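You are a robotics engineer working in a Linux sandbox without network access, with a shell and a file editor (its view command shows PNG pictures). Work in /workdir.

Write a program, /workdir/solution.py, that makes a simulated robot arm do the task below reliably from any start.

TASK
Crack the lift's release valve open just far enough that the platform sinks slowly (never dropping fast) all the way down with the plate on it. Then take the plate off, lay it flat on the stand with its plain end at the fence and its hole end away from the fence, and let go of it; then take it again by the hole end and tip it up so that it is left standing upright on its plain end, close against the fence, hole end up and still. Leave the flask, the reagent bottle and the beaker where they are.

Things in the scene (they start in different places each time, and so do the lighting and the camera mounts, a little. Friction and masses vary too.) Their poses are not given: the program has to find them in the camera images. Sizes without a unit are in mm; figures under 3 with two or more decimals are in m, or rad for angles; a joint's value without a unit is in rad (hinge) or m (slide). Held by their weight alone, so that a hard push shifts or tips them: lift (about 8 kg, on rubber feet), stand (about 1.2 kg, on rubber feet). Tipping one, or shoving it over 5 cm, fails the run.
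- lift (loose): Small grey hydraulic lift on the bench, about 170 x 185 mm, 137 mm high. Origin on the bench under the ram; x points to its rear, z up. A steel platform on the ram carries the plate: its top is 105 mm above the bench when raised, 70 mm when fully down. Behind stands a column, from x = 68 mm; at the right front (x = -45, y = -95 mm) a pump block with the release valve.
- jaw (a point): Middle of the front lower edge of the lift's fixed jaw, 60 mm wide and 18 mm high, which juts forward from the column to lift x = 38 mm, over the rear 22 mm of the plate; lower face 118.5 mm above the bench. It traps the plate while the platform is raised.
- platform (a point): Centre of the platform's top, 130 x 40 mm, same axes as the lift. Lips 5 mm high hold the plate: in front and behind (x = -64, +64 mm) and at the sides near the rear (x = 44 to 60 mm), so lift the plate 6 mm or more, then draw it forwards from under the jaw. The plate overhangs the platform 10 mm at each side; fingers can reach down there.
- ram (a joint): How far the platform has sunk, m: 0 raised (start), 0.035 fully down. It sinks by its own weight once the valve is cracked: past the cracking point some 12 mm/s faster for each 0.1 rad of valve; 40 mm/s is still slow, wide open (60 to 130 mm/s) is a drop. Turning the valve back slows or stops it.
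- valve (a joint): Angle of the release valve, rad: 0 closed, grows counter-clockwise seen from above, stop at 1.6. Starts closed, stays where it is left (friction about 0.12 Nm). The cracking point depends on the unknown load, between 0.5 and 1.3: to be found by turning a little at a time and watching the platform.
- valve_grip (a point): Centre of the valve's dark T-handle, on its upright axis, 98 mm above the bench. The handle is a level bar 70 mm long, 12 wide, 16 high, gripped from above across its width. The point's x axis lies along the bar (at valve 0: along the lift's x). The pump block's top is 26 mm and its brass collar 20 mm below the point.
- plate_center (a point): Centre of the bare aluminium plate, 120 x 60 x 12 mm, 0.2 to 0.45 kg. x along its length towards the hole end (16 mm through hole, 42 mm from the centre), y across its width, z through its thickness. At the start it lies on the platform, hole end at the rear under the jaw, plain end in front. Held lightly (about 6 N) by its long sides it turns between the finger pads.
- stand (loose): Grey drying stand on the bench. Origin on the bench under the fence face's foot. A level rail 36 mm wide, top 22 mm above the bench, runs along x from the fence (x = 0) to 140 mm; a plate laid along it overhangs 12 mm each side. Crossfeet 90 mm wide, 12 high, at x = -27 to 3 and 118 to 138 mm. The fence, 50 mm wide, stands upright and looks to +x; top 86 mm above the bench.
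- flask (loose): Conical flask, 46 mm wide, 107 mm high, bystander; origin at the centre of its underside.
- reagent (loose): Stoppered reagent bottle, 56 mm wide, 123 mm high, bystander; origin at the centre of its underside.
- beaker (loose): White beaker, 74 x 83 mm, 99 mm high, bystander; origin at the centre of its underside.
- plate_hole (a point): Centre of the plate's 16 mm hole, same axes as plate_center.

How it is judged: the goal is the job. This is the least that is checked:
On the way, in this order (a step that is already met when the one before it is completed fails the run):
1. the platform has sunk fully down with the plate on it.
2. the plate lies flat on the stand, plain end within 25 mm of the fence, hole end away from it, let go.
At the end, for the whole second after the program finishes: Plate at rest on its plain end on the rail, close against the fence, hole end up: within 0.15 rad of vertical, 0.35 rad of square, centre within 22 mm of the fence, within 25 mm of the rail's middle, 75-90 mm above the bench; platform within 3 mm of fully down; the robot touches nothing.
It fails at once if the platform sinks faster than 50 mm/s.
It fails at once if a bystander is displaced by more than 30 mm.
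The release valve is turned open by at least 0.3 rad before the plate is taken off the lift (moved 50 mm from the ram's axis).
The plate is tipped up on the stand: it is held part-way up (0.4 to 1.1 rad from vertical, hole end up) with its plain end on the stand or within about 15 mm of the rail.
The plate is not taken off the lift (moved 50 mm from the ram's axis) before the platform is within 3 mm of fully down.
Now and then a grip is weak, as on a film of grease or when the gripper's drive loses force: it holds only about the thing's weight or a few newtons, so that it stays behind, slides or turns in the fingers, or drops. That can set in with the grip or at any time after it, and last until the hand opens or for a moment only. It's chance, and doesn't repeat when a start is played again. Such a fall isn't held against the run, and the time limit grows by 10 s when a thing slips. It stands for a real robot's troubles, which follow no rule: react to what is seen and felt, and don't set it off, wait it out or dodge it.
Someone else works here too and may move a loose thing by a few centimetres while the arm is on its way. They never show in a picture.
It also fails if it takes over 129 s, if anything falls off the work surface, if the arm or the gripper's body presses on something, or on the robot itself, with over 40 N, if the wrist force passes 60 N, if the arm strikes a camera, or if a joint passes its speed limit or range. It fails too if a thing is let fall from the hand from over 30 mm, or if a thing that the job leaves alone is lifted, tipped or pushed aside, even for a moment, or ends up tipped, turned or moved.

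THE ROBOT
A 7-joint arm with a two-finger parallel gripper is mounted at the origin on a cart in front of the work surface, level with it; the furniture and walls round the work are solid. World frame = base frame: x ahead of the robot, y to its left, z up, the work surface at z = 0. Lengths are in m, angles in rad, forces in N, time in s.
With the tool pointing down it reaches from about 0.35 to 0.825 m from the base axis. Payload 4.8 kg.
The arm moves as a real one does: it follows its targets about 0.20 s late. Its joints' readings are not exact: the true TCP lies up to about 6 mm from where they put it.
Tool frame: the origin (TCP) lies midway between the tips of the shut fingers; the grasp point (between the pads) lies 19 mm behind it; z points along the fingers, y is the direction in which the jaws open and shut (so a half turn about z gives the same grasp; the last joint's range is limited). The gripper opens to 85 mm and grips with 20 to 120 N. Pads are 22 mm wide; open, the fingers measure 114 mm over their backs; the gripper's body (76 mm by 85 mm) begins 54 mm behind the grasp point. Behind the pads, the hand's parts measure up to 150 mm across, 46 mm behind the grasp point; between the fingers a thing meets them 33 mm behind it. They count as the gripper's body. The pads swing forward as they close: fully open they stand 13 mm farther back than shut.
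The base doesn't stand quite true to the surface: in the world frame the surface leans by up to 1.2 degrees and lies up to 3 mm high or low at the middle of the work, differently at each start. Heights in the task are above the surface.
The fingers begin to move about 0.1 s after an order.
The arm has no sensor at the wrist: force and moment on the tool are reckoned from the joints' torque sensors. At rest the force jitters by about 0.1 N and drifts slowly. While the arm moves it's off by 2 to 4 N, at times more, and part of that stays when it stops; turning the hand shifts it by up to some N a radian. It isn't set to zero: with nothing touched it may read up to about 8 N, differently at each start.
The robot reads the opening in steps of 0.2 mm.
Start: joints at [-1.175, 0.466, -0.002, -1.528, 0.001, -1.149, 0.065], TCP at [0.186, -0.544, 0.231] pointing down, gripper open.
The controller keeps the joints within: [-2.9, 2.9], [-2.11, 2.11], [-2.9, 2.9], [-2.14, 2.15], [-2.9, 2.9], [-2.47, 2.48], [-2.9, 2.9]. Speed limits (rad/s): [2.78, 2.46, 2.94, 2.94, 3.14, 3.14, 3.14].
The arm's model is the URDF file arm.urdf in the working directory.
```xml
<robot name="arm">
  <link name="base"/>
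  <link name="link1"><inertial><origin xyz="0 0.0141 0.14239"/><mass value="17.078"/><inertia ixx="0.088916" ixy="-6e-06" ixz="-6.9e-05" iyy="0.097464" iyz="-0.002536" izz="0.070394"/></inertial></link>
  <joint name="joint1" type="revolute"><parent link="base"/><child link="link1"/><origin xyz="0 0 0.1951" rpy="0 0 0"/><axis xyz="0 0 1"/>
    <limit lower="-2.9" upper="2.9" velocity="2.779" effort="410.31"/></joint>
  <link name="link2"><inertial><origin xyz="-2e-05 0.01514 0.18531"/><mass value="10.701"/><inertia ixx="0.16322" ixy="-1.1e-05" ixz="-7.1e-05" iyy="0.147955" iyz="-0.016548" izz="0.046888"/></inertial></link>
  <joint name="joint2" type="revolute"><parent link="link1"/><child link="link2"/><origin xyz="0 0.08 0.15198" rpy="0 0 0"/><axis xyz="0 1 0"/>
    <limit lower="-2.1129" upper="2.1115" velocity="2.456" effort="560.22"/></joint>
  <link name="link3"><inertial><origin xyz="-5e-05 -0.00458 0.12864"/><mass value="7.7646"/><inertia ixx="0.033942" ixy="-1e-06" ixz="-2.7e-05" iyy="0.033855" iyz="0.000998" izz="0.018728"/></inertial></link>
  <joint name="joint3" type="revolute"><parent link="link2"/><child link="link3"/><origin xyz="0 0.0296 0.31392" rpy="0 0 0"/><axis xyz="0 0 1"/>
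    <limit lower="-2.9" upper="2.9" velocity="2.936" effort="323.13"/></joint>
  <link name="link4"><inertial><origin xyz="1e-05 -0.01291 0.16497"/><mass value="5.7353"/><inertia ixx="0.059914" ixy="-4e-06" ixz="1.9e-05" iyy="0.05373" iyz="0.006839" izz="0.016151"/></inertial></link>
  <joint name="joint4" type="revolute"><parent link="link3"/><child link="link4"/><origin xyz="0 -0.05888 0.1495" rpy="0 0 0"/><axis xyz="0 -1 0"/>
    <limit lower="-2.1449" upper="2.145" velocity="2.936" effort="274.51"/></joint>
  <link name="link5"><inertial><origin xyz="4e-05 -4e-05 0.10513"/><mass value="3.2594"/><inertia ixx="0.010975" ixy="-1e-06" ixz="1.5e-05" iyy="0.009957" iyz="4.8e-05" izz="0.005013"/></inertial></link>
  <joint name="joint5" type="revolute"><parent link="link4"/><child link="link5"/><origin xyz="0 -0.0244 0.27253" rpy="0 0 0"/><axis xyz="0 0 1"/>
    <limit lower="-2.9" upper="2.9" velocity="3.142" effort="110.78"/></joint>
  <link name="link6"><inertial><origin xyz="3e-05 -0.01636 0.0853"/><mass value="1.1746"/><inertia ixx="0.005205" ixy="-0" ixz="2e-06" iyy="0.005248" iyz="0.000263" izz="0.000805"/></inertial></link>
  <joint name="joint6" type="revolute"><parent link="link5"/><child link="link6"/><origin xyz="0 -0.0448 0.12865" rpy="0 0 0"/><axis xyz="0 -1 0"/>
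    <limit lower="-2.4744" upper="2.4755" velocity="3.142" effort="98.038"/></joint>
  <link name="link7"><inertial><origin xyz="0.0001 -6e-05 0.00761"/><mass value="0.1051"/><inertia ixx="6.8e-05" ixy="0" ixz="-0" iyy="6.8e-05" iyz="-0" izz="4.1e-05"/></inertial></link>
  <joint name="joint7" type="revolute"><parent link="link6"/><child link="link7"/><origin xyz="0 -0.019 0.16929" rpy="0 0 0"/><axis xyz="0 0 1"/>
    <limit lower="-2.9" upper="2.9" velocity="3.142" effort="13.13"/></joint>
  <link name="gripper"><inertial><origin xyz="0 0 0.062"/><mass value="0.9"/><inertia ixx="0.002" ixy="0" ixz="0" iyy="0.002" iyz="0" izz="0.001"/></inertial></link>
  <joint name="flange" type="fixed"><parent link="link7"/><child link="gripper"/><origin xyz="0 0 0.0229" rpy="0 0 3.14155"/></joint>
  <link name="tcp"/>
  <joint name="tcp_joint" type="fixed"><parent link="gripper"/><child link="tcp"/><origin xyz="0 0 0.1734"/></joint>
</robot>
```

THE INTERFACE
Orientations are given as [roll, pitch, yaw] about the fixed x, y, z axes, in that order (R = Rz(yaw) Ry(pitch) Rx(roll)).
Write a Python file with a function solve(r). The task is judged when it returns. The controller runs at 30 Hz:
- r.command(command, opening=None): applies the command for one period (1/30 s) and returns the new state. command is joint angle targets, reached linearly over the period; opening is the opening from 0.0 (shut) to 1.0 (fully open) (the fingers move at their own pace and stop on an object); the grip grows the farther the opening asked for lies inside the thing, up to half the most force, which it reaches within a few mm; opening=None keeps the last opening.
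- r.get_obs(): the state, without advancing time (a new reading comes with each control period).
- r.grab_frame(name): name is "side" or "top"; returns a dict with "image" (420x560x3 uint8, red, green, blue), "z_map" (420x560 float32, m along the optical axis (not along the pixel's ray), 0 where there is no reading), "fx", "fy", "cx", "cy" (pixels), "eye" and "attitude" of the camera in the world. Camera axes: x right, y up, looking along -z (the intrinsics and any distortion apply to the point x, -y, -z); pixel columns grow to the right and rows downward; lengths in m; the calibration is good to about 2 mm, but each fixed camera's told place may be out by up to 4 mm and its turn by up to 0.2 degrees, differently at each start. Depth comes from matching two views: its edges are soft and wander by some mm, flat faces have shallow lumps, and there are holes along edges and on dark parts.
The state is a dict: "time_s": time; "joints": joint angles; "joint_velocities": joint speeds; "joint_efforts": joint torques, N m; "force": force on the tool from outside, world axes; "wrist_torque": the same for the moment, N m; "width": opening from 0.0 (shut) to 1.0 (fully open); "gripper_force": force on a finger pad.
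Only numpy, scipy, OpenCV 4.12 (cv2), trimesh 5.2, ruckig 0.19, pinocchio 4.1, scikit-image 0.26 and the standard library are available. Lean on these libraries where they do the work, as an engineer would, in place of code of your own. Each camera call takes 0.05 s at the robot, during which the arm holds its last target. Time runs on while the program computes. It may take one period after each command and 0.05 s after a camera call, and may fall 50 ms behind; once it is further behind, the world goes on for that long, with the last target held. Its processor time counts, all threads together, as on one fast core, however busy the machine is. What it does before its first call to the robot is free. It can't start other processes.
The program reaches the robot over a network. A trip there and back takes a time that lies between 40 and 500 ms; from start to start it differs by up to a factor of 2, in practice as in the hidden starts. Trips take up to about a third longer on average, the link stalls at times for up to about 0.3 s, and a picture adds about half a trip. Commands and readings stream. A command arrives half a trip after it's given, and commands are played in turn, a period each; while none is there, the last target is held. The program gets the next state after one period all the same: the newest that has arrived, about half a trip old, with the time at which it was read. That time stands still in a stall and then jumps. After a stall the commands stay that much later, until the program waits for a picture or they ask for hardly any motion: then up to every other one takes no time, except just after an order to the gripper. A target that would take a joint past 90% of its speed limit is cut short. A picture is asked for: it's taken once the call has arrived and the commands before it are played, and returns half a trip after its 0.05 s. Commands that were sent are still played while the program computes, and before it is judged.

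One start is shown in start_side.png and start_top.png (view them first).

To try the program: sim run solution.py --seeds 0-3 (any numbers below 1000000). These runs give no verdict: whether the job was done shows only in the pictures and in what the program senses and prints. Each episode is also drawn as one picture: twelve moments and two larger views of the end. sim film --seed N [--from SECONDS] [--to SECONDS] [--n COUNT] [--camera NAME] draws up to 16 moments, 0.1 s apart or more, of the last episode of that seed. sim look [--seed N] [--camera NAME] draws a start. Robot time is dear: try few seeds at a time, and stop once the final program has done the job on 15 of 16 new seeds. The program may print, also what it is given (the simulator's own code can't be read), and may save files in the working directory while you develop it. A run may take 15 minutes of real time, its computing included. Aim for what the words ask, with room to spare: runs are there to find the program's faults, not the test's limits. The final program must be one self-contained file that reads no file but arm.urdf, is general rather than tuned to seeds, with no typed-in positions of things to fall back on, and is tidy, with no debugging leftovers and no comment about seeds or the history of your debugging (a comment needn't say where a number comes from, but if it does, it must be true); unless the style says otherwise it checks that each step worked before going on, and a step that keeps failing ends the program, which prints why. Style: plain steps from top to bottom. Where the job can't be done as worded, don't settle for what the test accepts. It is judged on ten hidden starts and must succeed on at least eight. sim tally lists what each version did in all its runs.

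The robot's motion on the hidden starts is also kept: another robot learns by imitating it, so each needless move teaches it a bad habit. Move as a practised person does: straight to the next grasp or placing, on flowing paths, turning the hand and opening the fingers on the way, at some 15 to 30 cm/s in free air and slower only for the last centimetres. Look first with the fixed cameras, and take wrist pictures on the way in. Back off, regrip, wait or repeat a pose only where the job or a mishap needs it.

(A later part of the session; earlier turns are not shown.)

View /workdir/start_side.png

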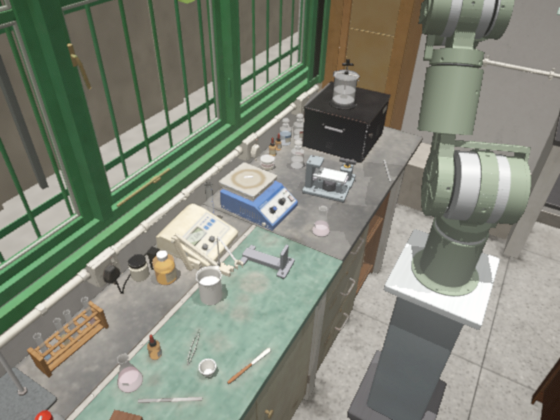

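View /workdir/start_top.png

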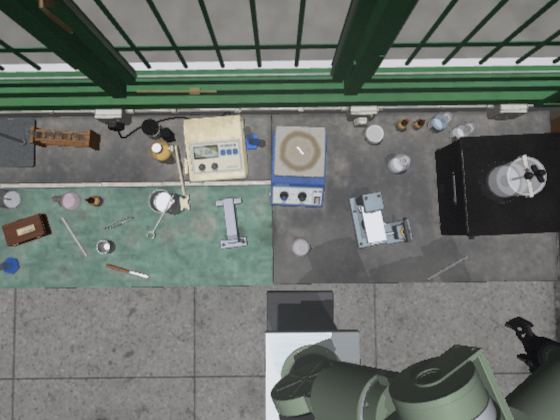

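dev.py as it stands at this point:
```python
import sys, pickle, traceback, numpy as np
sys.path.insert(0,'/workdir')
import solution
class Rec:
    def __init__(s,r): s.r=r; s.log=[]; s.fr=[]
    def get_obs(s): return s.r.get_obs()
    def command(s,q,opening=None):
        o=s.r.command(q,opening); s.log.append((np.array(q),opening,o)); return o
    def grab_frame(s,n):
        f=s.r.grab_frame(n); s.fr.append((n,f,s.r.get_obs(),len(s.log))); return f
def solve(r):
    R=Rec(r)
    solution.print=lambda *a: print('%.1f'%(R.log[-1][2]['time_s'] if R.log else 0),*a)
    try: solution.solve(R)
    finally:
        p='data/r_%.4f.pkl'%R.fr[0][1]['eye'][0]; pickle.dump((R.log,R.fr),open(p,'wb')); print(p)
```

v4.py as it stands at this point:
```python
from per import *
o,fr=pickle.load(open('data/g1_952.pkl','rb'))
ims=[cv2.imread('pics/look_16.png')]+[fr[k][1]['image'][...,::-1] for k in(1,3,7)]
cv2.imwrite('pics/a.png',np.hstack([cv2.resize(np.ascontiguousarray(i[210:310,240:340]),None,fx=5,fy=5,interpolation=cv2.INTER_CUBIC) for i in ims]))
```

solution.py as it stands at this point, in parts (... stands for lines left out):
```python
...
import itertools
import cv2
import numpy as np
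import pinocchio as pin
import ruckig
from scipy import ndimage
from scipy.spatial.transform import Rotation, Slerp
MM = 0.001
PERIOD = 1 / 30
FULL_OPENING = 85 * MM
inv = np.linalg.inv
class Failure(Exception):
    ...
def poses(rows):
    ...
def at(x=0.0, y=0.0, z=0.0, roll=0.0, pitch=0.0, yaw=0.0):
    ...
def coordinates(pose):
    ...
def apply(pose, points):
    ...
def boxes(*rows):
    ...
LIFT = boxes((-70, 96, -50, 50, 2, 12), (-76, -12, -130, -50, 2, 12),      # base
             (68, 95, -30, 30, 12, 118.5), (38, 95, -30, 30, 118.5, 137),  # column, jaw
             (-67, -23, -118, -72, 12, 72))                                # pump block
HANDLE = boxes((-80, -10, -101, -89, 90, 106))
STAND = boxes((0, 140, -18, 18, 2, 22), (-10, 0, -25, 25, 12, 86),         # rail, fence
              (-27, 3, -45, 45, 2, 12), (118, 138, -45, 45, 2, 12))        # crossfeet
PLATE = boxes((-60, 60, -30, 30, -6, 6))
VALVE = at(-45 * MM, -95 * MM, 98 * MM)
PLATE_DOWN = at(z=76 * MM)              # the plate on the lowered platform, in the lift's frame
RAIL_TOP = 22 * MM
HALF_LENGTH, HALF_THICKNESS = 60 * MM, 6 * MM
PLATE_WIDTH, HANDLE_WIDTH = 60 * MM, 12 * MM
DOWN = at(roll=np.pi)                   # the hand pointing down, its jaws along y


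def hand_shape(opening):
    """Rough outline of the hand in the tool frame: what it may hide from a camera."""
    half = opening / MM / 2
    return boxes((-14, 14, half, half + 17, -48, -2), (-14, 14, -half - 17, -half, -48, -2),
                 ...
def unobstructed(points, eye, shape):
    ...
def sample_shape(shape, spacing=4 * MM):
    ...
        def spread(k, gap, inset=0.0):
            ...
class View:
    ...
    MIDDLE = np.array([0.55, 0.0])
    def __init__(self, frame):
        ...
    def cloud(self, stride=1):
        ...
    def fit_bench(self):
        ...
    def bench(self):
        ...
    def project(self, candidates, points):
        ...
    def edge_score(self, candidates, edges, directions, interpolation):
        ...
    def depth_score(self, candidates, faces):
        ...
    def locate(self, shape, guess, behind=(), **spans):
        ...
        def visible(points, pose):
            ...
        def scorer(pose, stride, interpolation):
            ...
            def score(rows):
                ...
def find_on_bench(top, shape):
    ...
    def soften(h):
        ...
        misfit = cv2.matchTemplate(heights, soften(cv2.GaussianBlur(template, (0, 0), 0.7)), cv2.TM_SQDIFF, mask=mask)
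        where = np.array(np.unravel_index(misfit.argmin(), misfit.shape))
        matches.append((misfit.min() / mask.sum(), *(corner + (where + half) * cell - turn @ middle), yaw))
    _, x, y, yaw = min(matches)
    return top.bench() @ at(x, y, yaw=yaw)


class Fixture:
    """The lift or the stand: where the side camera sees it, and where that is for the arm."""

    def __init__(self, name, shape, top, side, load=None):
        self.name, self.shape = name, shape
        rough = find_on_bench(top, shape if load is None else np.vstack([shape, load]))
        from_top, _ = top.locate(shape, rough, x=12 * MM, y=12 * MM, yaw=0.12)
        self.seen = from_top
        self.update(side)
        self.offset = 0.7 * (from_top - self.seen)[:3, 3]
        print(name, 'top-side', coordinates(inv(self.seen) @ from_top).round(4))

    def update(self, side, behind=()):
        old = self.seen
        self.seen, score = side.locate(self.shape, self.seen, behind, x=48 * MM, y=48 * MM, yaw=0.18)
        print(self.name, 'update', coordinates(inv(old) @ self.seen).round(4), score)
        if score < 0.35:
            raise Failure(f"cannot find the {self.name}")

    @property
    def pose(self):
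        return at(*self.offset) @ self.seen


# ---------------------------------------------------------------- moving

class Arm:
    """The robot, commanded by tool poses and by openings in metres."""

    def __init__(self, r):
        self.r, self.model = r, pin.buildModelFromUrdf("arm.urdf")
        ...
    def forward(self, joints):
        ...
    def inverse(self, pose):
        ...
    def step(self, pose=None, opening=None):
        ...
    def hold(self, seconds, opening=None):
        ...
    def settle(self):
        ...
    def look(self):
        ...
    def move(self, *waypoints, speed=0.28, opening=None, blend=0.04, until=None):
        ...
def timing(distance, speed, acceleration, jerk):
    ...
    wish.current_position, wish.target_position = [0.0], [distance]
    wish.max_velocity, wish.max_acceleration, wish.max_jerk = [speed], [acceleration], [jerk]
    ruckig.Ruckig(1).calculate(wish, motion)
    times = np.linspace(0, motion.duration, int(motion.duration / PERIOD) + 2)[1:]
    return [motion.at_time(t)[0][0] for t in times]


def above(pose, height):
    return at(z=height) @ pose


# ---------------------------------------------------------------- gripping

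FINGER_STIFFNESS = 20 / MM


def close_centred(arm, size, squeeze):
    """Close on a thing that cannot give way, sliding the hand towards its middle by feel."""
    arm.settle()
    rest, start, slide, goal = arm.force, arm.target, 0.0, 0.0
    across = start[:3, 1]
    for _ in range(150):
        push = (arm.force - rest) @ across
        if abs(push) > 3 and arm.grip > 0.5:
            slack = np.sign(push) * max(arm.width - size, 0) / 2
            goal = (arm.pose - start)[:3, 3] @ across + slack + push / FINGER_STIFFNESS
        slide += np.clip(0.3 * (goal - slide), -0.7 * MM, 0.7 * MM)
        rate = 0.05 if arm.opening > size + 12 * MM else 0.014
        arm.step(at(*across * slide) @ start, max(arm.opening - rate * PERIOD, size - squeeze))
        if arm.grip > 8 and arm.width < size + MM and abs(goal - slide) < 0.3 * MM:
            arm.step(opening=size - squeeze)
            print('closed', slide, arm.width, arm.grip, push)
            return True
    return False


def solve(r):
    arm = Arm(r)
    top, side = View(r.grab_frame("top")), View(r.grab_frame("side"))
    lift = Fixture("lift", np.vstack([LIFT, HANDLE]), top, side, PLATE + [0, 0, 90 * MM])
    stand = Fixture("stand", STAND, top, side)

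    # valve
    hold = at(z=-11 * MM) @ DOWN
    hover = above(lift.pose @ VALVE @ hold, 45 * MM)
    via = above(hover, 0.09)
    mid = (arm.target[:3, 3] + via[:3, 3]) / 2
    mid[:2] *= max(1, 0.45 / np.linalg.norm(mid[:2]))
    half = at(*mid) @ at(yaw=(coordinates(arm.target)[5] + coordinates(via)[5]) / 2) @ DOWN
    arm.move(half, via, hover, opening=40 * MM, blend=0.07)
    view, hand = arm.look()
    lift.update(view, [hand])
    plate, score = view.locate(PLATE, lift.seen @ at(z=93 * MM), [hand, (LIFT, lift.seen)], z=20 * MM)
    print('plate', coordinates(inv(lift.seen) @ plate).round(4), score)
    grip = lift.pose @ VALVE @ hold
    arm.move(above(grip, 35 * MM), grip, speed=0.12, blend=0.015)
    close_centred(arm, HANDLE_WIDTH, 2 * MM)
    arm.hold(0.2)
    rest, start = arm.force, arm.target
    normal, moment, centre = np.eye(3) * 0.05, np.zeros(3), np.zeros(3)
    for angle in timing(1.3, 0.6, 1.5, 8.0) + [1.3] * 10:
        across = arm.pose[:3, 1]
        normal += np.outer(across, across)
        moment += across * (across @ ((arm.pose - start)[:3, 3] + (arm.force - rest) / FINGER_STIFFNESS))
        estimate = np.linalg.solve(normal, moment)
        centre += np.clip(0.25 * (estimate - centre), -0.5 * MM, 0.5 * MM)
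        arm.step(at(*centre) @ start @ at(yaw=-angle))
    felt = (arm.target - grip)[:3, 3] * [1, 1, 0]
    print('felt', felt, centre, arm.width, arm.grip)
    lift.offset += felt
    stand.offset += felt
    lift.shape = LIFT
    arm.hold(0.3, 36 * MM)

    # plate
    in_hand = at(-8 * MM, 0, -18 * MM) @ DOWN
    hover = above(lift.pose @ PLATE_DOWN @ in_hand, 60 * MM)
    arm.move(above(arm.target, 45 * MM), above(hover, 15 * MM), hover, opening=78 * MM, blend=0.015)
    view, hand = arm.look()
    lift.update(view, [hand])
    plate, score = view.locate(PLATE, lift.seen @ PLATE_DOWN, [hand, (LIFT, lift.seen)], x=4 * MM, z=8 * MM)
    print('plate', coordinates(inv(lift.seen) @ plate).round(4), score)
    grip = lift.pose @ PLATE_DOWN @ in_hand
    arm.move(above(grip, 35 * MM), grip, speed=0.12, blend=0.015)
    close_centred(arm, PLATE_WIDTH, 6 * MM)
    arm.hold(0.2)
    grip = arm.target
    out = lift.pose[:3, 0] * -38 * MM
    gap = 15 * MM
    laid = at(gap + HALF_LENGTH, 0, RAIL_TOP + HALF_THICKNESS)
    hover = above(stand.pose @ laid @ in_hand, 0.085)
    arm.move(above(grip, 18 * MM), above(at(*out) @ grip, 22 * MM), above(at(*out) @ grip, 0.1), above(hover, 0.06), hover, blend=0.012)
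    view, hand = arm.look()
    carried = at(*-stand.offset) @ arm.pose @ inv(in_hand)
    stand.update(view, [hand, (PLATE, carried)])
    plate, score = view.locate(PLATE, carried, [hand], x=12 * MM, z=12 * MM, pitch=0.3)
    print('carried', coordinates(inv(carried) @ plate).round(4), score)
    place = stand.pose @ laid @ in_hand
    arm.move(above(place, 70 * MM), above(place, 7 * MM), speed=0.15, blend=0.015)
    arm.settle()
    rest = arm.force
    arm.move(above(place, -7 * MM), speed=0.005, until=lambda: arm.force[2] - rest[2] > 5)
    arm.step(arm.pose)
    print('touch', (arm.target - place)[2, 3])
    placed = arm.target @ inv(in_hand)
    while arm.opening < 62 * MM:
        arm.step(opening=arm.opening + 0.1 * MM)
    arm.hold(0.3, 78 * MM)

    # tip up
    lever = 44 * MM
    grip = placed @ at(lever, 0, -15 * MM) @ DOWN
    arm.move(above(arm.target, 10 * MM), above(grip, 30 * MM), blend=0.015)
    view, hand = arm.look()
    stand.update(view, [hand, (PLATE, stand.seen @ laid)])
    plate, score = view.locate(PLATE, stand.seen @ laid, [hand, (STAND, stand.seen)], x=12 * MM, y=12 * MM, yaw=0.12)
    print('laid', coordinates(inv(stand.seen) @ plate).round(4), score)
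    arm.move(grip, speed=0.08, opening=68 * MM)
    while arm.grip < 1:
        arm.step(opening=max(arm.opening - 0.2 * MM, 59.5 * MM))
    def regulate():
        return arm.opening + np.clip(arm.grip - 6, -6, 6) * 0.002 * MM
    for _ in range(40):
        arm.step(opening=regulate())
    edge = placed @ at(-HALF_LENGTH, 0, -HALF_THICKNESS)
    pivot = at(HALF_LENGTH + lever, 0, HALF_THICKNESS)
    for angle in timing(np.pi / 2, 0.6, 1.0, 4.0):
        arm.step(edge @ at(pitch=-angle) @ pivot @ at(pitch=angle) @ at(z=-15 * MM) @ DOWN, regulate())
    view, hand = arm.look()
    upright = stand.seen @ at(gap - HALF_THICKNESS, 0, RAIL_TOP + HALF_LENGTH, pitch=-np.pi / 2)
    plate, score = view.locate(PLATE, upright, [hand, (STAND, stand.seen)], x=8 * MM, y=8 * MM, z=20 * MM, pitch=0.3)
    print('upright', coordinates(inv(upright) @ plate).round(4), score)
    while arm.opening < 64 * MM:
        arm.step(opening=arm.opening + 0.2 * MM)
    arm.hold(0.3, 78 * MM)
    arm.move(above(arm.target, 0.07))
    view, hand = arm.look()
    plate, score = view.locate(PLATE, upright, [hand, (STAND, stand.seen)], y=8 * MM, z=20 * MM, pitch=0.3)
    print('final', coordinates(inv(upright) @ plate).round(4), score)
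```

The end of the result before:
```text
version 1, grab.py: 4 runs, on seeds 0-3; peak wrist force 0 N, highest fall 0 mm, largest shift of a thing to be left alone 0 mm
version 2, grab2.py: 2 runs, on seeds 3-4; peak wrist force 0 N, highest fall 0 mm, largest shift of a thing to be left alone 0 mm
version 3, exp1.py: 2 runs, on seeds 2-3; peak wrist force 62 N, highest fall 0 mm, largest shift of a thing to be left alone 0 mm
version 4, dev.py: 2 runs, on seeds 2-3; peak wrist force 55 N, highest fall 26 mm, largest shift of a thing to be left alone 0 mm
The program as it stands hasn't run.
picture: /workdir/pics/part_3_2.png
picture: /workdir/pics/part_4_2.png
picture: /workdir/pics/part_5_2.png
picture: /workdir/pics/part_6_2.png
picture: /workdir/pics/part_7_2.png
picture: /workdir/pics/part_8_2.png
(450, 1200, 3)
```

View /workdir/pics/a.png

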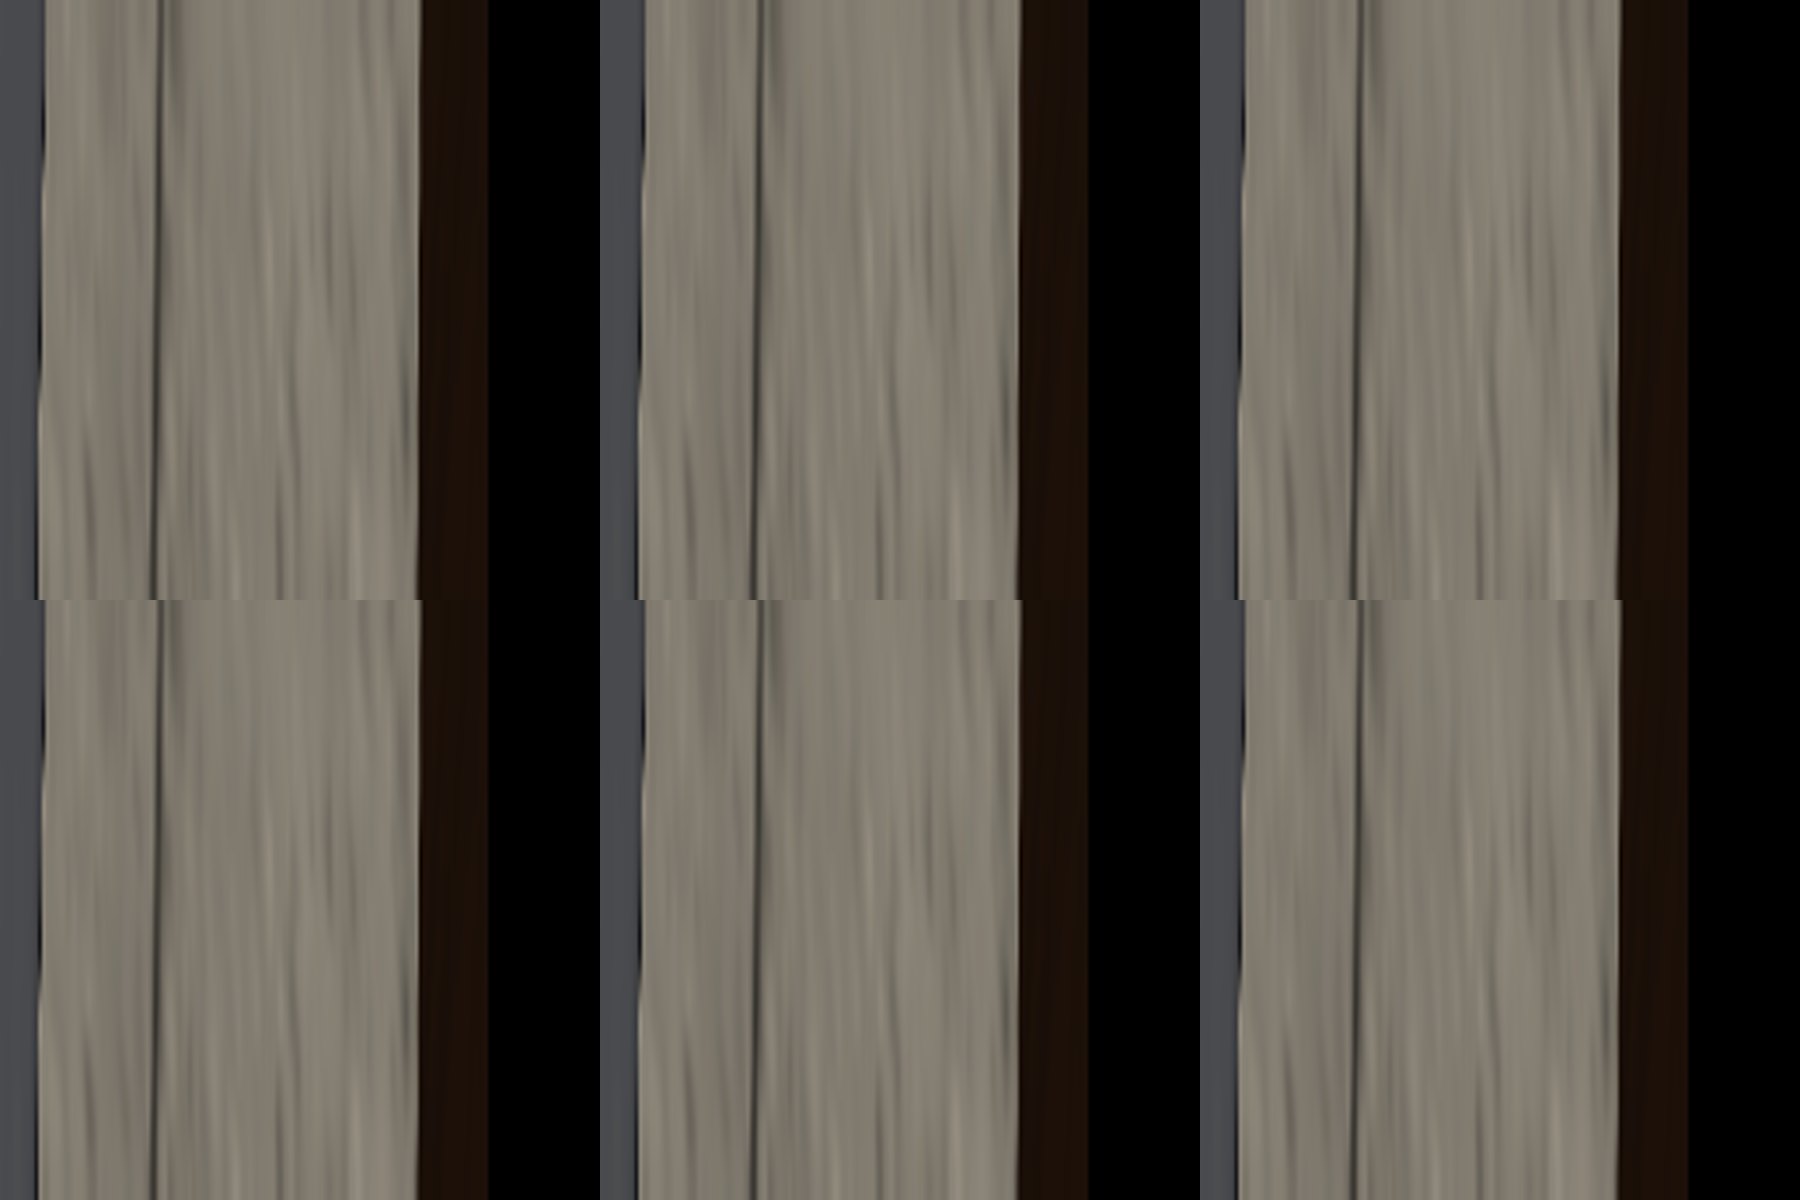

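```bash
cd /workdir; cat > zoom.py <<'E'
import sys,subprocess,cv2,numpy as np
seed,x,y=sys.argv[1],int(sys.argv[2]),int(sys.argv[3]);im=[]
for t in sys.argv[4:]:
    p=subprocess.run(f'sim film --seed {seed} --from {t} --to {t} --n 1 --camera side',shell=True,capture_output=True,text=True).stdout.split()[-1]
    i=cv2.imread(p)[y-50:y+50,x-50:x+50];i=cv2.resize(((i/255)**.7*255).astype('u1'),(500,500),interpolation=cv2.INTER_CUBIC);cv2.putText(i,t,(5,20),0,.7,(0,255,255));im.append(i)
while len(im)%4: im.append(im[0]*0)
cv2.imwrite('pics/a.png',np.vstack([np.hstack(im[i:i+4]) for i in range(0,len(im),4)]))
E
python zoom.py 2 275 265 33.2 33.9 34.6 35.2 35.8 36.2 37.0 38.0
```

View /workdir/pics/a.png

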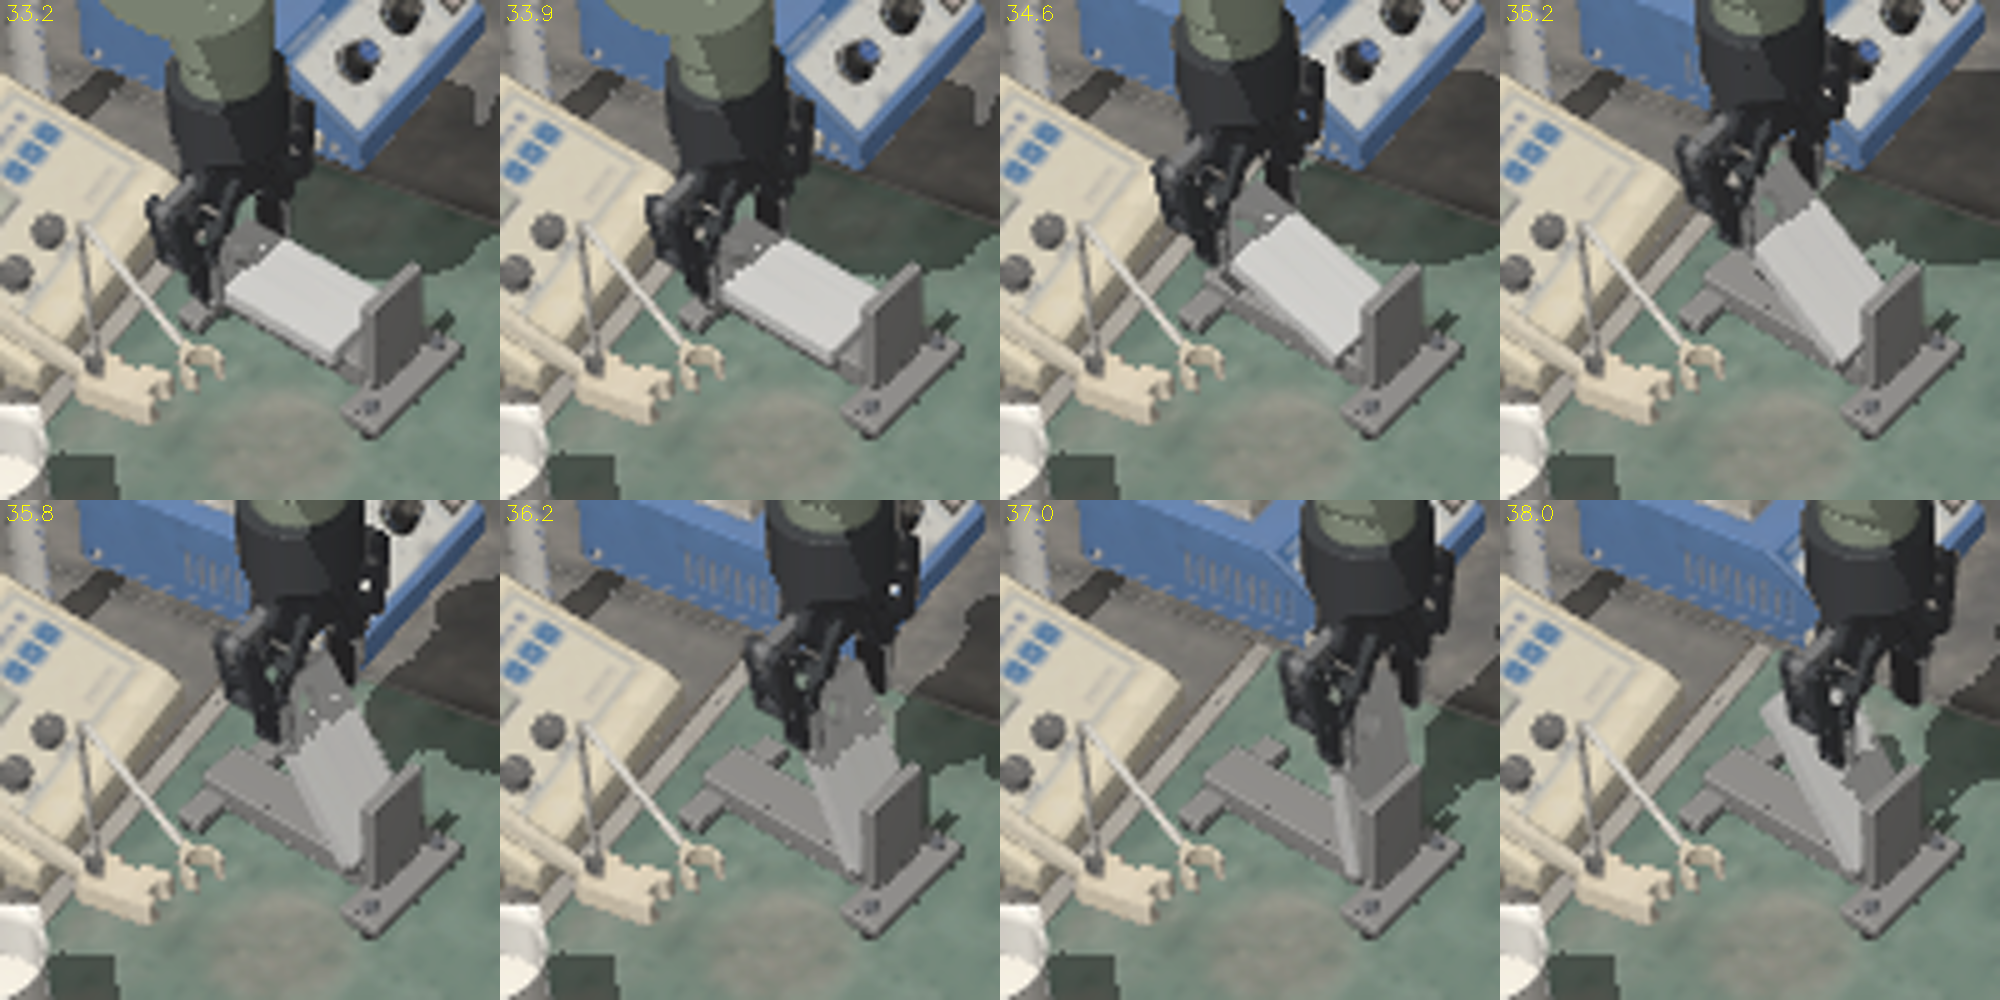

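```bash
cd /workdir; python show.py t 0.4554 30.5 38.5 12 | cut -c1-60; python - <<'E'
s=open('solution.py').read()
a=s.index('class Fixture:');b=s.index('# ---------------------------------------------------------------- moving')
s=s[:a]+'''class Fixture:
    """The lift or the stand: its pose for the arm, and its pose as the side camera sees it."""

    def __init__(self, name, shape, top, side, outline):
        self.name, self.shape = name, shape
        self.pose, score = top.locate(shape, find_on_bench(top, outline), x=12 * MM, y=12 * MM, yaw=0.12)
        if score < 0.35:
            raise Failure(f"cannot find the {name}")
        self.seen, _ = side.locate(shape, self.pose, x=20 * MM, y=20 * MM, yaw=0.01)
        print(name, 'top-side', coordinates(inv(self.seen) @ self.pose).round(4), score)

    def follow(self, side, behind):
        """Take account of it if the fixture has been moved."""
        seen, score = side.locate(self.shape, self.seen, behind, x=48 * MM, y=48 * MM, yaw=0.18)
        print(self.name, 'follow', coordinates(inv(self.seen) @ seen).round(4), round(score, 2))
        if score < 0.3:
            raise Failure(f"lost sight of the {self.name}")
        change = inv(self.seen) @ seen
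        if np.linalg.norm(change[:3, 3]) > 9 * MM:
            self.pose, self.seen = self.pose @ change, seen


'''+s[b:]
a=s.index('# ---------------------------------------------------------------- gripping')
s=s[:a]+'''# ---------------------------------------------------------------- gripping

HAND_STIFFNESS = 15 / MM                # sideways give of the fingers, N/m
GRIP_STIFFNESS = 20 / MM                # grip per distance that the opening lies inside a thing, N/m


def opening_for(size, grip):
    return size - 0.25 * MM - grip / GRIP_STIFFNESS


def close_centred(arm, size, grip, doubt):
    """Close on a thing that cannot give way, sliding the hand to its middle by feel.

    The fingers slow down once they are within doubt of it. Returns the force reading from before
    they touched it, or None if they found nothing to hold.
    """
    start, rest, slide, goal = arm.target, arm.force, 0.0, 0.0
    across, slow, last = start[:3, 1], size + 2 * doubt, opening_for(size, grip)
    for _ in range(180):
        if arm.grip < 0.3 and slide == 0:
            rest = arm.force
        push, astray = (arm.force - rest) @ across, (arm.pose - start)[:3, 3] @ across
        if abs(push) > 3 and arm.grip > 1:
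            goal = astray + np.sign(push) * max(arm.width - size, 0) / 2 + push / HAND_STIFFNESS
        slide += np.clip(goal - slide, -MM, MM)
        rate = 0.06 if arm.opening > slow else 0.008
        arm.step(at(*across * slide) @ start, max(arm.opening - rate * PERIOD, last))
        if arm.opening <= last and arm.grip > grip / 4 and abs(arm.width - size) < 2 * MM:
            print('closed', round(slide, 4), round(arm.width, 4), round(arm.grip), round(push))
            return rest
        if arm.width < size - 3 * MM:
            break
    return None


def light_grip(arm, grip):
    """The opening that holds the plate with a light grip, trimmed by the measured one."""
    return opening_for(PLATE_WIDTH, grip)


def plate_lost(arm):
    return arm.width < PLATE_WIDTH - 3 * MM


# ---------------------------------------------------------------- the valve

class Valve:
    """The T-handle in the hand. Its axis is found by feel, from the side force while it turns."""

    def __init__(self, arm):
        self.arm, self.angle = arm, 0.0
        self.take_hold()
        self.start = arm.target
        self.normal, self.moment, self.axis = 0.1 * np.eye(3), np.zeros(3), np.zeros(3)

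    def take_hold(self):
        self.rest = close_centred(self.arm, HANDLE_WIDTH, 20, 7 * MM)
        if self.rest is None:
            raise Failure("cannot get hold of the valve's handle")

    def follow_axis(self, angle):
        arm, across = self.arm, self.arm.pose[:3, 1]
        pulled_to = (arm.pose - self.start)[:3, 3] + (arm.force - self.rest) / HAND_STIFFNESS
        if not self.slipping():
            self.normal += np.outer(across, across)
            self.moment += across * (across @ pulled_to)
        self.axis += np.clip(0.3 * (np.linalg.solve(self.normal, self.moment) - self.axis), -0.6 * MM, 0.6 * MM)
        along_bar = self.axis @ self.start[:3, 0]
        arm.step(at(*self.axis) @ self.start @ at(yaw=-angle) @ at(x=-along_bar))
        self.angle = angle

    def slipping(self):
        return abs(self.arm.width - HANDLE_WIDTH) > 2.5 * MM

    def turn_to(self, goal):
        for _ in range(TRIES):
            first = self.angle
            for turned in timing(goal - first + 1e-6, 0.6, 1.5, 8.0) + [goal - first] * 12:
                self.follow_axis(first + turned)
                if self.slipping():
                    break
            else:
                return
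            print("The handle is slipping in the fingers; gripping it again.")
            self.arm.hold(0.6, 36 * MM)
            self.take_hold()
        raise Failure("the valve's handle keeps slipping")


def platform_height(view, lift, hand):
    """How far the plate still is above its lowest place."""
    plate, score = view.locate(PLATE, lift.seen @ PLATE_DOWN @ at(z=16 * MM), [hand, (LIFT, lift.seen)], z=24 * MM)
    print('height', (inv(lift.seen @ PLATE_DOWN) @ plate)[2, 3].round(4), round(score, 2))
    if score < 0.3:
        raise Failure("cannot see the plate on the lift")
    return (inv(lift.seen @ PLATE_DOWN) @ plate)[2, 3]


def lower_platform(arm, lift):
    """Open the valve until the platform is down. Returns how far off the cameras had placed the valve."""
    grasp = VALVE @ at(z=-11 * MM) @ DOWN
    hover = above(lift.pose @ grasp, 45 * MM)
    arm.move(*round_the_base(arm.target, above(hover, 0.08)), hover, opening=42 * MM, blend=0.06)
    view, hand = arm.look()
    lift.follow(view, [hand])
    height = platform_height(view, lift, hand)
    arm.move(above(lift.pose @ grasp, 30 * MM), lift.pose @ grasp, speed=0.12, blend=0.015)
    valve = Valve(arm)

    if height < DOWN_WITHIN:
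        print("The platform sank with the valve still shut, so the cracking point cannot be seen. "
              f"Opening the valve to {CRACKS_BY} rad, where it is sure to be cracked.")
        valve.turn_to(CRACKS_BY)
    else:
        valve.turn_to(CRACKS_FROM)
    while height >= DOWN_WITHIN:
        view, hand = arm.look()
        before, height = height, platform_height(view, lift, hand)
        if height >= DOWN_WITHIN and before - height < 3 * MM:
            if valve.angle > CRACKS_BY + 0.15:
                raise Failure("the valve is open but the platform does not sink")
            valve.turn_to(valve.angle + 0.08)

    arm.hold(0.2, 36 * MM)
    lift.shape = LIFT
    return ((valve.start - lift.pose @ grasp)[:3, 3] + valve.axis) * [1, 1, 0]


# ---------------------------------------------------------------- the plate

def take_from_lift(arm, lift):
    """Grip the plate on the platform. Returns the hand's pose on it and the way out from under the jaw."""
    grasp = at(-8 * MM, 0, -18 * MM) @ DOWN
    hover = above(lift.pose @ PLATE_DOWN @ grasp, 65 * MM)
    arm.move(above(arm.target, 45 * MM), above(hover, 10 * MM), hover, opening=80 * MM, blend=0.015)
    view, hand = arm.look()
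    lift.follow(view, [hand])
    if platform_height(view, lift, hand) > DOWN_WITHIN:
        raise Failure("the platform is not fully down")
    grip = lift.pose @ PLATE_DOWN @ grasp
    arm.move(above(grip, 40 * MM), grip, speed=0.15, blend=0.015, opening=74 * MM)
    if close_centred(arm, PLATE_WIDTH, 100, 3 * MM) is None:
        raise Failure("cannot get hold of the plate")
    drawn = at(*lift.pose[:3, 0] * -38 * MM) @ arm.target
    return grasp, [above(arm.target, 18 * MM), above(drawn, 22 * MM), above(drawn, 0.09)]


def lay_on_stand(arm, stand, grasp, way_out):
    """Carry the plate to the stand, lay it on the rail and let go. Returns where it was put."""
    hover = at(12 * MM, 0, 75 * MM) @ LAID @ grasp
    arm.move(*way_out, above(stand.pose @ hover, 0.06), stand.pose @ hover, blend=0.014)
    view, hand = arm.look()
    stand.follow(view, [hand, (PLATE, stand.seen @ hover @ inv(grasp))])
    place = stand.pose @ LAID @ grasp
    arm.step(opening=opening_for(PLATE_WIDTH, 10))
    arm.move(stand.pose @ at(12 * MM, 0, 40 * MM) @ LAID @ grasp, above(place, 5 * MM), speed=0.15, blend=0.02)
    rest = arm.force
    arm.move(above(place, -8 * MM), speed=0.012, until=lambda: arm.force[2] - rest[2] > 8)
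    print('touch', (arm.pose - place)[2, 3].round(4), (arm.target - place)[2, 3].round(4))
    arm.hold(0.3, 78 * MM)
    return place @ inv(grasp)


def tip_up(arm, stand, plate):
    """Take the plate lightly by its hole end and swing it up about its plain end."""
    grip = plate @ at(LEVER, 0, -13.5 * MM) @ DOWN
    arm.move(above(arm.target, 12 * MM), above(grip, 25 * MM), blend=0.015)
    view, hand = arm.look()
    stand.follow(view, [hand, (PLATE, stand.seen @ LAID)])
    seen, score = view.locate(PLATE, stand.seen @ LAID, [hand, (STAND, stand.seen)], x=12 * MM, y=12 * MM, yaw=0.12)
    print('laid', coordinates(inv(stand.seen @ LAID) @ seen).round(4), score)
    arm.move(grip, speed=0.1, opening=68 * MM)
    for _ in range(60):
        arm.step(opening=max(arm.opening - 0.5 * MM, opening_for(PLATE_WIDTH, 6)))
        if arm.grip > 3:
            break
    start = inv(stand.pose) @ arm.target
    heel = (inv(stand.pose) @ plate)[0, 3] - HALF_LENGTH
    pivot = np.array([HALF_LENGTH + LEVER + 7 * MM, 0, HALF_THICKNESS])
    for angle in timing(np.pi / 2, 0.7, 1.2, 5.0):
        done = angle / (np.pi / 2)
        swing = apply(at(pitch=-angle), pivot * (1 - 0.025 * done)) - pivot
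        swing[0] += max(2 * HALF_THICKNESS * np.sin(angle) - heel, 0) - 3 * MM * done
        arm.step(stand.pose @ at(*swing) @ start, opening_for(PLATE_WIDTH, np.interp(angle, [1.1, 1.5], [6, 3])))
    print('hand', (inv(stand.pose) @ arm.target)[:3, 3].round(4))
    arm.move(stand.pose @ at(-4 * MM, 0, -4 * MM) @ inv(stand.pose) @ arm.target, speed=0.015)
    view, hand = arm.look()
    seen, score = view.locate(PLATE, stand.seen @ UPRIGHT, [hand, (STAND, stand.seen)], y=8 * MM, z=12 * MM, pitch=0.24)
    print('upright', coordinates(inv(stand.seen @ UPRIGHT) @ seen).round(4), score)
    while arm.opening < PLATE_WIDTH + 3 * MM:
        arm.step(opening=arm.opening + 0.3 * MM)
    arm.hold(0.2, 78 * MM)
    arm.move(above(arm.target, 0.09))
    view, hand = arm.look()
    seen, score = view.locate(PLATE, stand.seen @ UPRIGHT, [hand, (STAND, stand.seen)], y=8 * MM, z=12 * MM, pitch=0.24)
    print('final', coordinates(inv(stand.seen @ UPRIGHT) @ seen).round(4), score)


def solve(r):
    arm = Arm(r)
    top, side = View(r.grab_frame("top")), View(r.grab_frame("side"))
    shape = np.vstack([LIFT, HANDLE])
    lift = Fixture("lift", shape, top, side, np.vstack([shape, PLATE + [0, 0, 90 * MM]]))
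    stand = Fixture("stand", STAND, top, side, STAND)
    error = at(*lower_platform(arm, lift))
    print('felt', error[:3, 3].round(4))
    lift.pose, stand.pose = error @ lift.pose, error @ stand.pose
    grasp, way_out = take_from_lift(arm, lift)
    plate = lay_on_stand(arm, stand, grasp, way_out)
    tip_up(arm, stand, plate)
'''
s=s.replace('''def above(pose, height):
    return at(z=height) @ pose
''','''def above(pose, height):
    return at(z=height) @ pose


def round_the_base(start, goal):
    """Waypoints to the goal, bowed outwards where the straight way would come too near the base."""
    half = (coordinates(start) + coordinates(goal)) / 2
    half[:2] *= max(1, 0.44 / np.linalg.norm(half[:2]))
    return at(*half[:3], yaw=half[5]) @ DOWN, goal
''')
s=s.replace('''DOWN = at(roll''','''LAID = at(10 * MM + HALF_LENGTH, 0, RAIL_TOP + HALF_THICKNESS)
UPRIGHT = at(HALF_THICKNESS, 0, RAIL_TOP + HALF_LENGTH, pitch=-np.pi / 2)
LEVER = 46 * MM
CRACKS_FROM, CRACKS_BY = 0.5, 1.3
DOWN_WITHIN = 5 * MM
TRIES = 3
DOWN = at(roll''')
open('solution.py','w').write(s)
E
sim run dev.py --seeds 2-5
```

```text
30.76 w 68.00 73.57 g 0.0 [-0.6  0.3  1.9] [ 583.6 -201.5   
31.12 w 66.20 68.06 g 0.0 [ 1.1 -0.3  0.5] [ 583.6 -201.5   
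31.53 w 63.80 65.88 g 0.0 [0.4 0.2 0.3] [ 583.6 -201.5   12.
31.96 w 61.40 63.54 g 0.0 [ 0.2 -0.7  0.1] [ 583.6 -201.5   
32.36 w 59.50 61.20 g 0.0 [ 0.1 -0.5  0.1] [ 583.6 -201.5   
32.75 w 59.49 59.70 g 6.1 [-0.5  1.   6.4] [ 583.6 -201.5   
33.17 w 59.50 59.70 g 6.2 [-0.4  1.1  6.5] [ 583.6 -201.5   
33.55 w 59.50 59.70 g 6.2 [-0.4  0.9  6.5] [ 583.6 -201.5   
33.93 w 59.50 59.70 g 6.2 [-0.5  1.1  6.5] [ 583.6 -201.5   
34.35 w 59.51 59.70 g 6.2 [-0.3  1.1  6.4] [ 583.2 -201.5   
34.74 w 59.51 59.53 g 5.8 [ 0.4  0.1 -2.6] [ 579.4 -201.3   
35.13 w 59.49 59.53 g 4.9 [ 0.1  0.3 -1.7] [ 569.4 -200.8   
35.55 w 59.47 59.53 g 5.4 [ 0.9  0.5 -2.2] [ 554.5 -199.8   
35.95 w 59.46 59.53 g 5.8 [ 0.4  0.6 -2.5] [ 535.3 -198.6   
36.34 w 59.46 59.53 g 6.0 [-0.5  1.3 -2.4] [ 513.  -197.2  1
36.76 w 59.46 59.53 g 6.1 [-0.1 -0.5 -3. ] [ 489.1 -195.6  1
37.16 w 59.46 59.53 g 7.0 [ 4.9 -0.5  5.7] [ 474.  -194.6  1
37.55 w 59.48 59.53 g 8.5 [ 4.6  0.4 17.6] [ 472.1 -194.5  1
38.46 w 61.28 59.53 g 8.3 [ 0.5  0.1 13.9] [ 472.1 -194.5  1
seed 2: ran (32.47 s, 0.62 s of it while the program computed)
  peaks (forces smoothed over 0.04 s; joint_speed as a share of its limit): {'wrist_N': 51.81, 'joint_speed': 0.63}; upsets: ['stand was moved 19 mm at 17.9 s']
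  printed:
    0.0 lift top-side [-0.0006 -0.0105  0.     -0.      0.     -0.0122] 0.5320640688164441
    0.0 stand top-side [ 0.0037 -0.0108 -0.      0.      0.     -0.0086] 0.6865419996155349
    3.5 lift follow [ 0.0005  0.002   0.     -0.      0.     -0.0114] 0.52
    3.5 height -0.0035 0.54
    7.1 closed 0.0012 0.0134 7 9
    7.1 The platform sank with the valve still shut, so the cracking point cannot be seen. Opening the valve to 1.3 rad, where it is sure to be cracked.
    10.4 felt [ 0.0033 -0.0012 -0.    ]
    12.2 lift follow [-0.0002  0.0017  0.     -0.      0.     -0.015 ] 0.53
    12.2 height -0.0025 0.68
    15.1 closed 0.0 0.0587 47 -1
    18.4 stand follow [ 0.0177 -0.0068  0.      0.      0.     -0.0072] 0.72
    21.0 touch -0.001 -0.0078
    22.3 stand follow [0.0002 0.0002 0.     0.     0.     0.0078] 0.64
    22.3 laid [ 0.0082 -0.0047 -0.     -0.      0.     -0.0108] 0.6248275881842812
    27.5 hand [-0.0039 -0.      0.1187]
    28.2 upright [ 0.     -0.006  -0.0018  0.     -0.0336  0.    ] 0.8051923015538385
    30.5 final [ 0.     -0.0057 -0.0022  0.     -0.0108 -0.    ] 0.6995920869437131
    data/r_0.4632.pkl
seed 3: ran (33.13 s, 0.66 s of it while the program computed)
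  peaks (forces smoothed over 0.04 s; joint_speed as a share of its limit): {'wrist_N': 43.74, 'joint_speed': 0.6}; upsets: ['stand was moved 25 mm at 2.7 s']
  printed:
    0.0 lift top-side [-0.0015  0.001   0.      0.      0.      0.0172] 0.43996285462639045
    0.0 stand top-side [-0.0004 -0.0047  0.      0.      0.      0.0064] 0.7076724116983385
    4.8 lift follow [-0.0008  0.0005  0.      0.      0.     -0.0036] 0.57
    4.8 height -0.0025 0.77
    8.3 closed -0.0055 0.0135 5 9
    8.3 The platform sank with the valve still shut, so the cracking point cannot be seen. Opening the valve to 1.3 rad, where it is sure to be cracked.
    11.7 felt [0.0032 0.0063 0.    ]
    13.4 lift follow [-0.0022  0.0013  0.      0.      0.      0.0072] 0.59
    13.4 height -0.0022 0.7
    16.3 closed 0.0 0.059 33 0
    19.7 stand follow [-0.0182  0.0202  0.      0.      0.     -0.0378] 0.62
    22.1 touch -0.0012 -0.0063
    23.5 stand follow [ 0.0015 -0.002   0.      0.      0.     -0.015 ] 0.67
    23.5 laid [-0.007  -0.0075 -0.      0.      0.      0.0858] 0.6258468396394519
    28.5 hand [-0.0039  0.      0.1187]
    29.2 upright [-0.     -0.005  -0.0015 -0.     -0.1164 -0.    ] 0.6024238276986963
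    31.4 final [-0.     -0.0058 -0.0028 -0.     -0.1386 -0.    ] 0.501148355685527
    data/r_0.4554.pkl
seed 4: stopped at 21.44 s: the force at the wrist passed 60 N (21.44 s, 0.47 s of it while the program computed)
  peaks (forces smoothed over 0.04 s; joint_speed as a share of its limit): {'wrist_N': 60.74, 'joint_speed': 0.63}
  printed:
    0.0 lift top-side [-0.0071 -0.0026  0.      0.      0.     -0.0272] 0.4841087978810305
    0.0 stand top-side [-0.0038  0.001   0.      0.      0.      0.01  ] 0.720810364733269
    3.7 lift follow [-0.0012  0.      0.      0.      0.     -0.0036] 0.55
    3.7 height -0.0005 0.36
    7.5 closed -0.0016 0.0129 5 -8
    7.5 The platform sank with the valve still shut, so the cracking point cannot be seen. Opening the valve to 1.3 rad, where it is sure to be cracked.
    10.9 felt [ 0.0077 -0.0005  0.    ]
    12.6 lift follow [-0.004  0.002  0.     0.     0.    -0.015] 0.58
    12.6 height -0.0022 0.62
    15.6 closed 0.0 0.059 39 -2
    18.8 stand follow [-0.0003  0.      0.      0.      0.      0.0078] 0.67
    21.3 touch -0.0001 -0.0071
    data/r_0.5020.pkl
seed 5: ran (35.36 s, 0.7 s of it while the program computed)
  peaks (forces smoothed over 0.04 s; joint_speed as a share of its limit): {'wrist_N': 45.2, 'joint_speed': 0.6}
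  printed:
    0.0 lift top-side [-0.0008 -0.0012 -0.     -0.      0.      0.0064] 0.429555936453935
    0.0 stand top-side [ 0.0017 -0.007  -0.      0.      0.     -0.0086] 0.6762872967002094
    5.4 lift follow [ 0.0002 -0.001  -0.     -0.      0.      0.    ] 0.6
    5.4 height 0.0007 0.6
    9.2 closed -0.0051 0.0137 11 -23
    9.2 The platform sank with the valve still shut, so the cracking point cannot be seen. Opening the valve to 1.3 rad, where it is sure to be cracked.
    12.6 felt [0.0043 0.0039 0.    ]
    14.4 lift follow [-0.0028  0.0002  0.     -0.      0.      0.    ] 0.65
    14.4 height 0.0018 0.51
    17.5 closed 0.0 0.0592 27 1
    20.8 stand follow [ 0.      0.0008 -0.     -0.      0.     -0.0042] 0.57
    23.5 touch 0.0002 -0.0078
    24.8 stand follow [ 0.002  -0.0005  0.      0.      0.     -0.075 ] 0.57
    24.8 laid [-0.0002 -0.0042 -0.      0.      0.      0.0228] 0.6902470708997963
    30.2 hand [-0.0038  0.      0.1187]
    30.9 upright [ 0.     -0.0018 -0.0002 -0.     -0.1614 -0.    ] 0.6131390909274594
    33.3 final [ 0.     -0.0027 -0.0015 -0.     -0.1386  0.    ] 0.5673409580860312
    data/r_0.4598.pkl
seed 2 drawn, picture: /workdir/pics/film_14_2.png
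seed 3 drawn, picture: /workdir/pics/film_14_3.png
seed 4 drawn, picture: /workdir/pics/film_14_4.png
seed 5 drawn, picture: /workdir/pics/film_14_5.png
4 run
```

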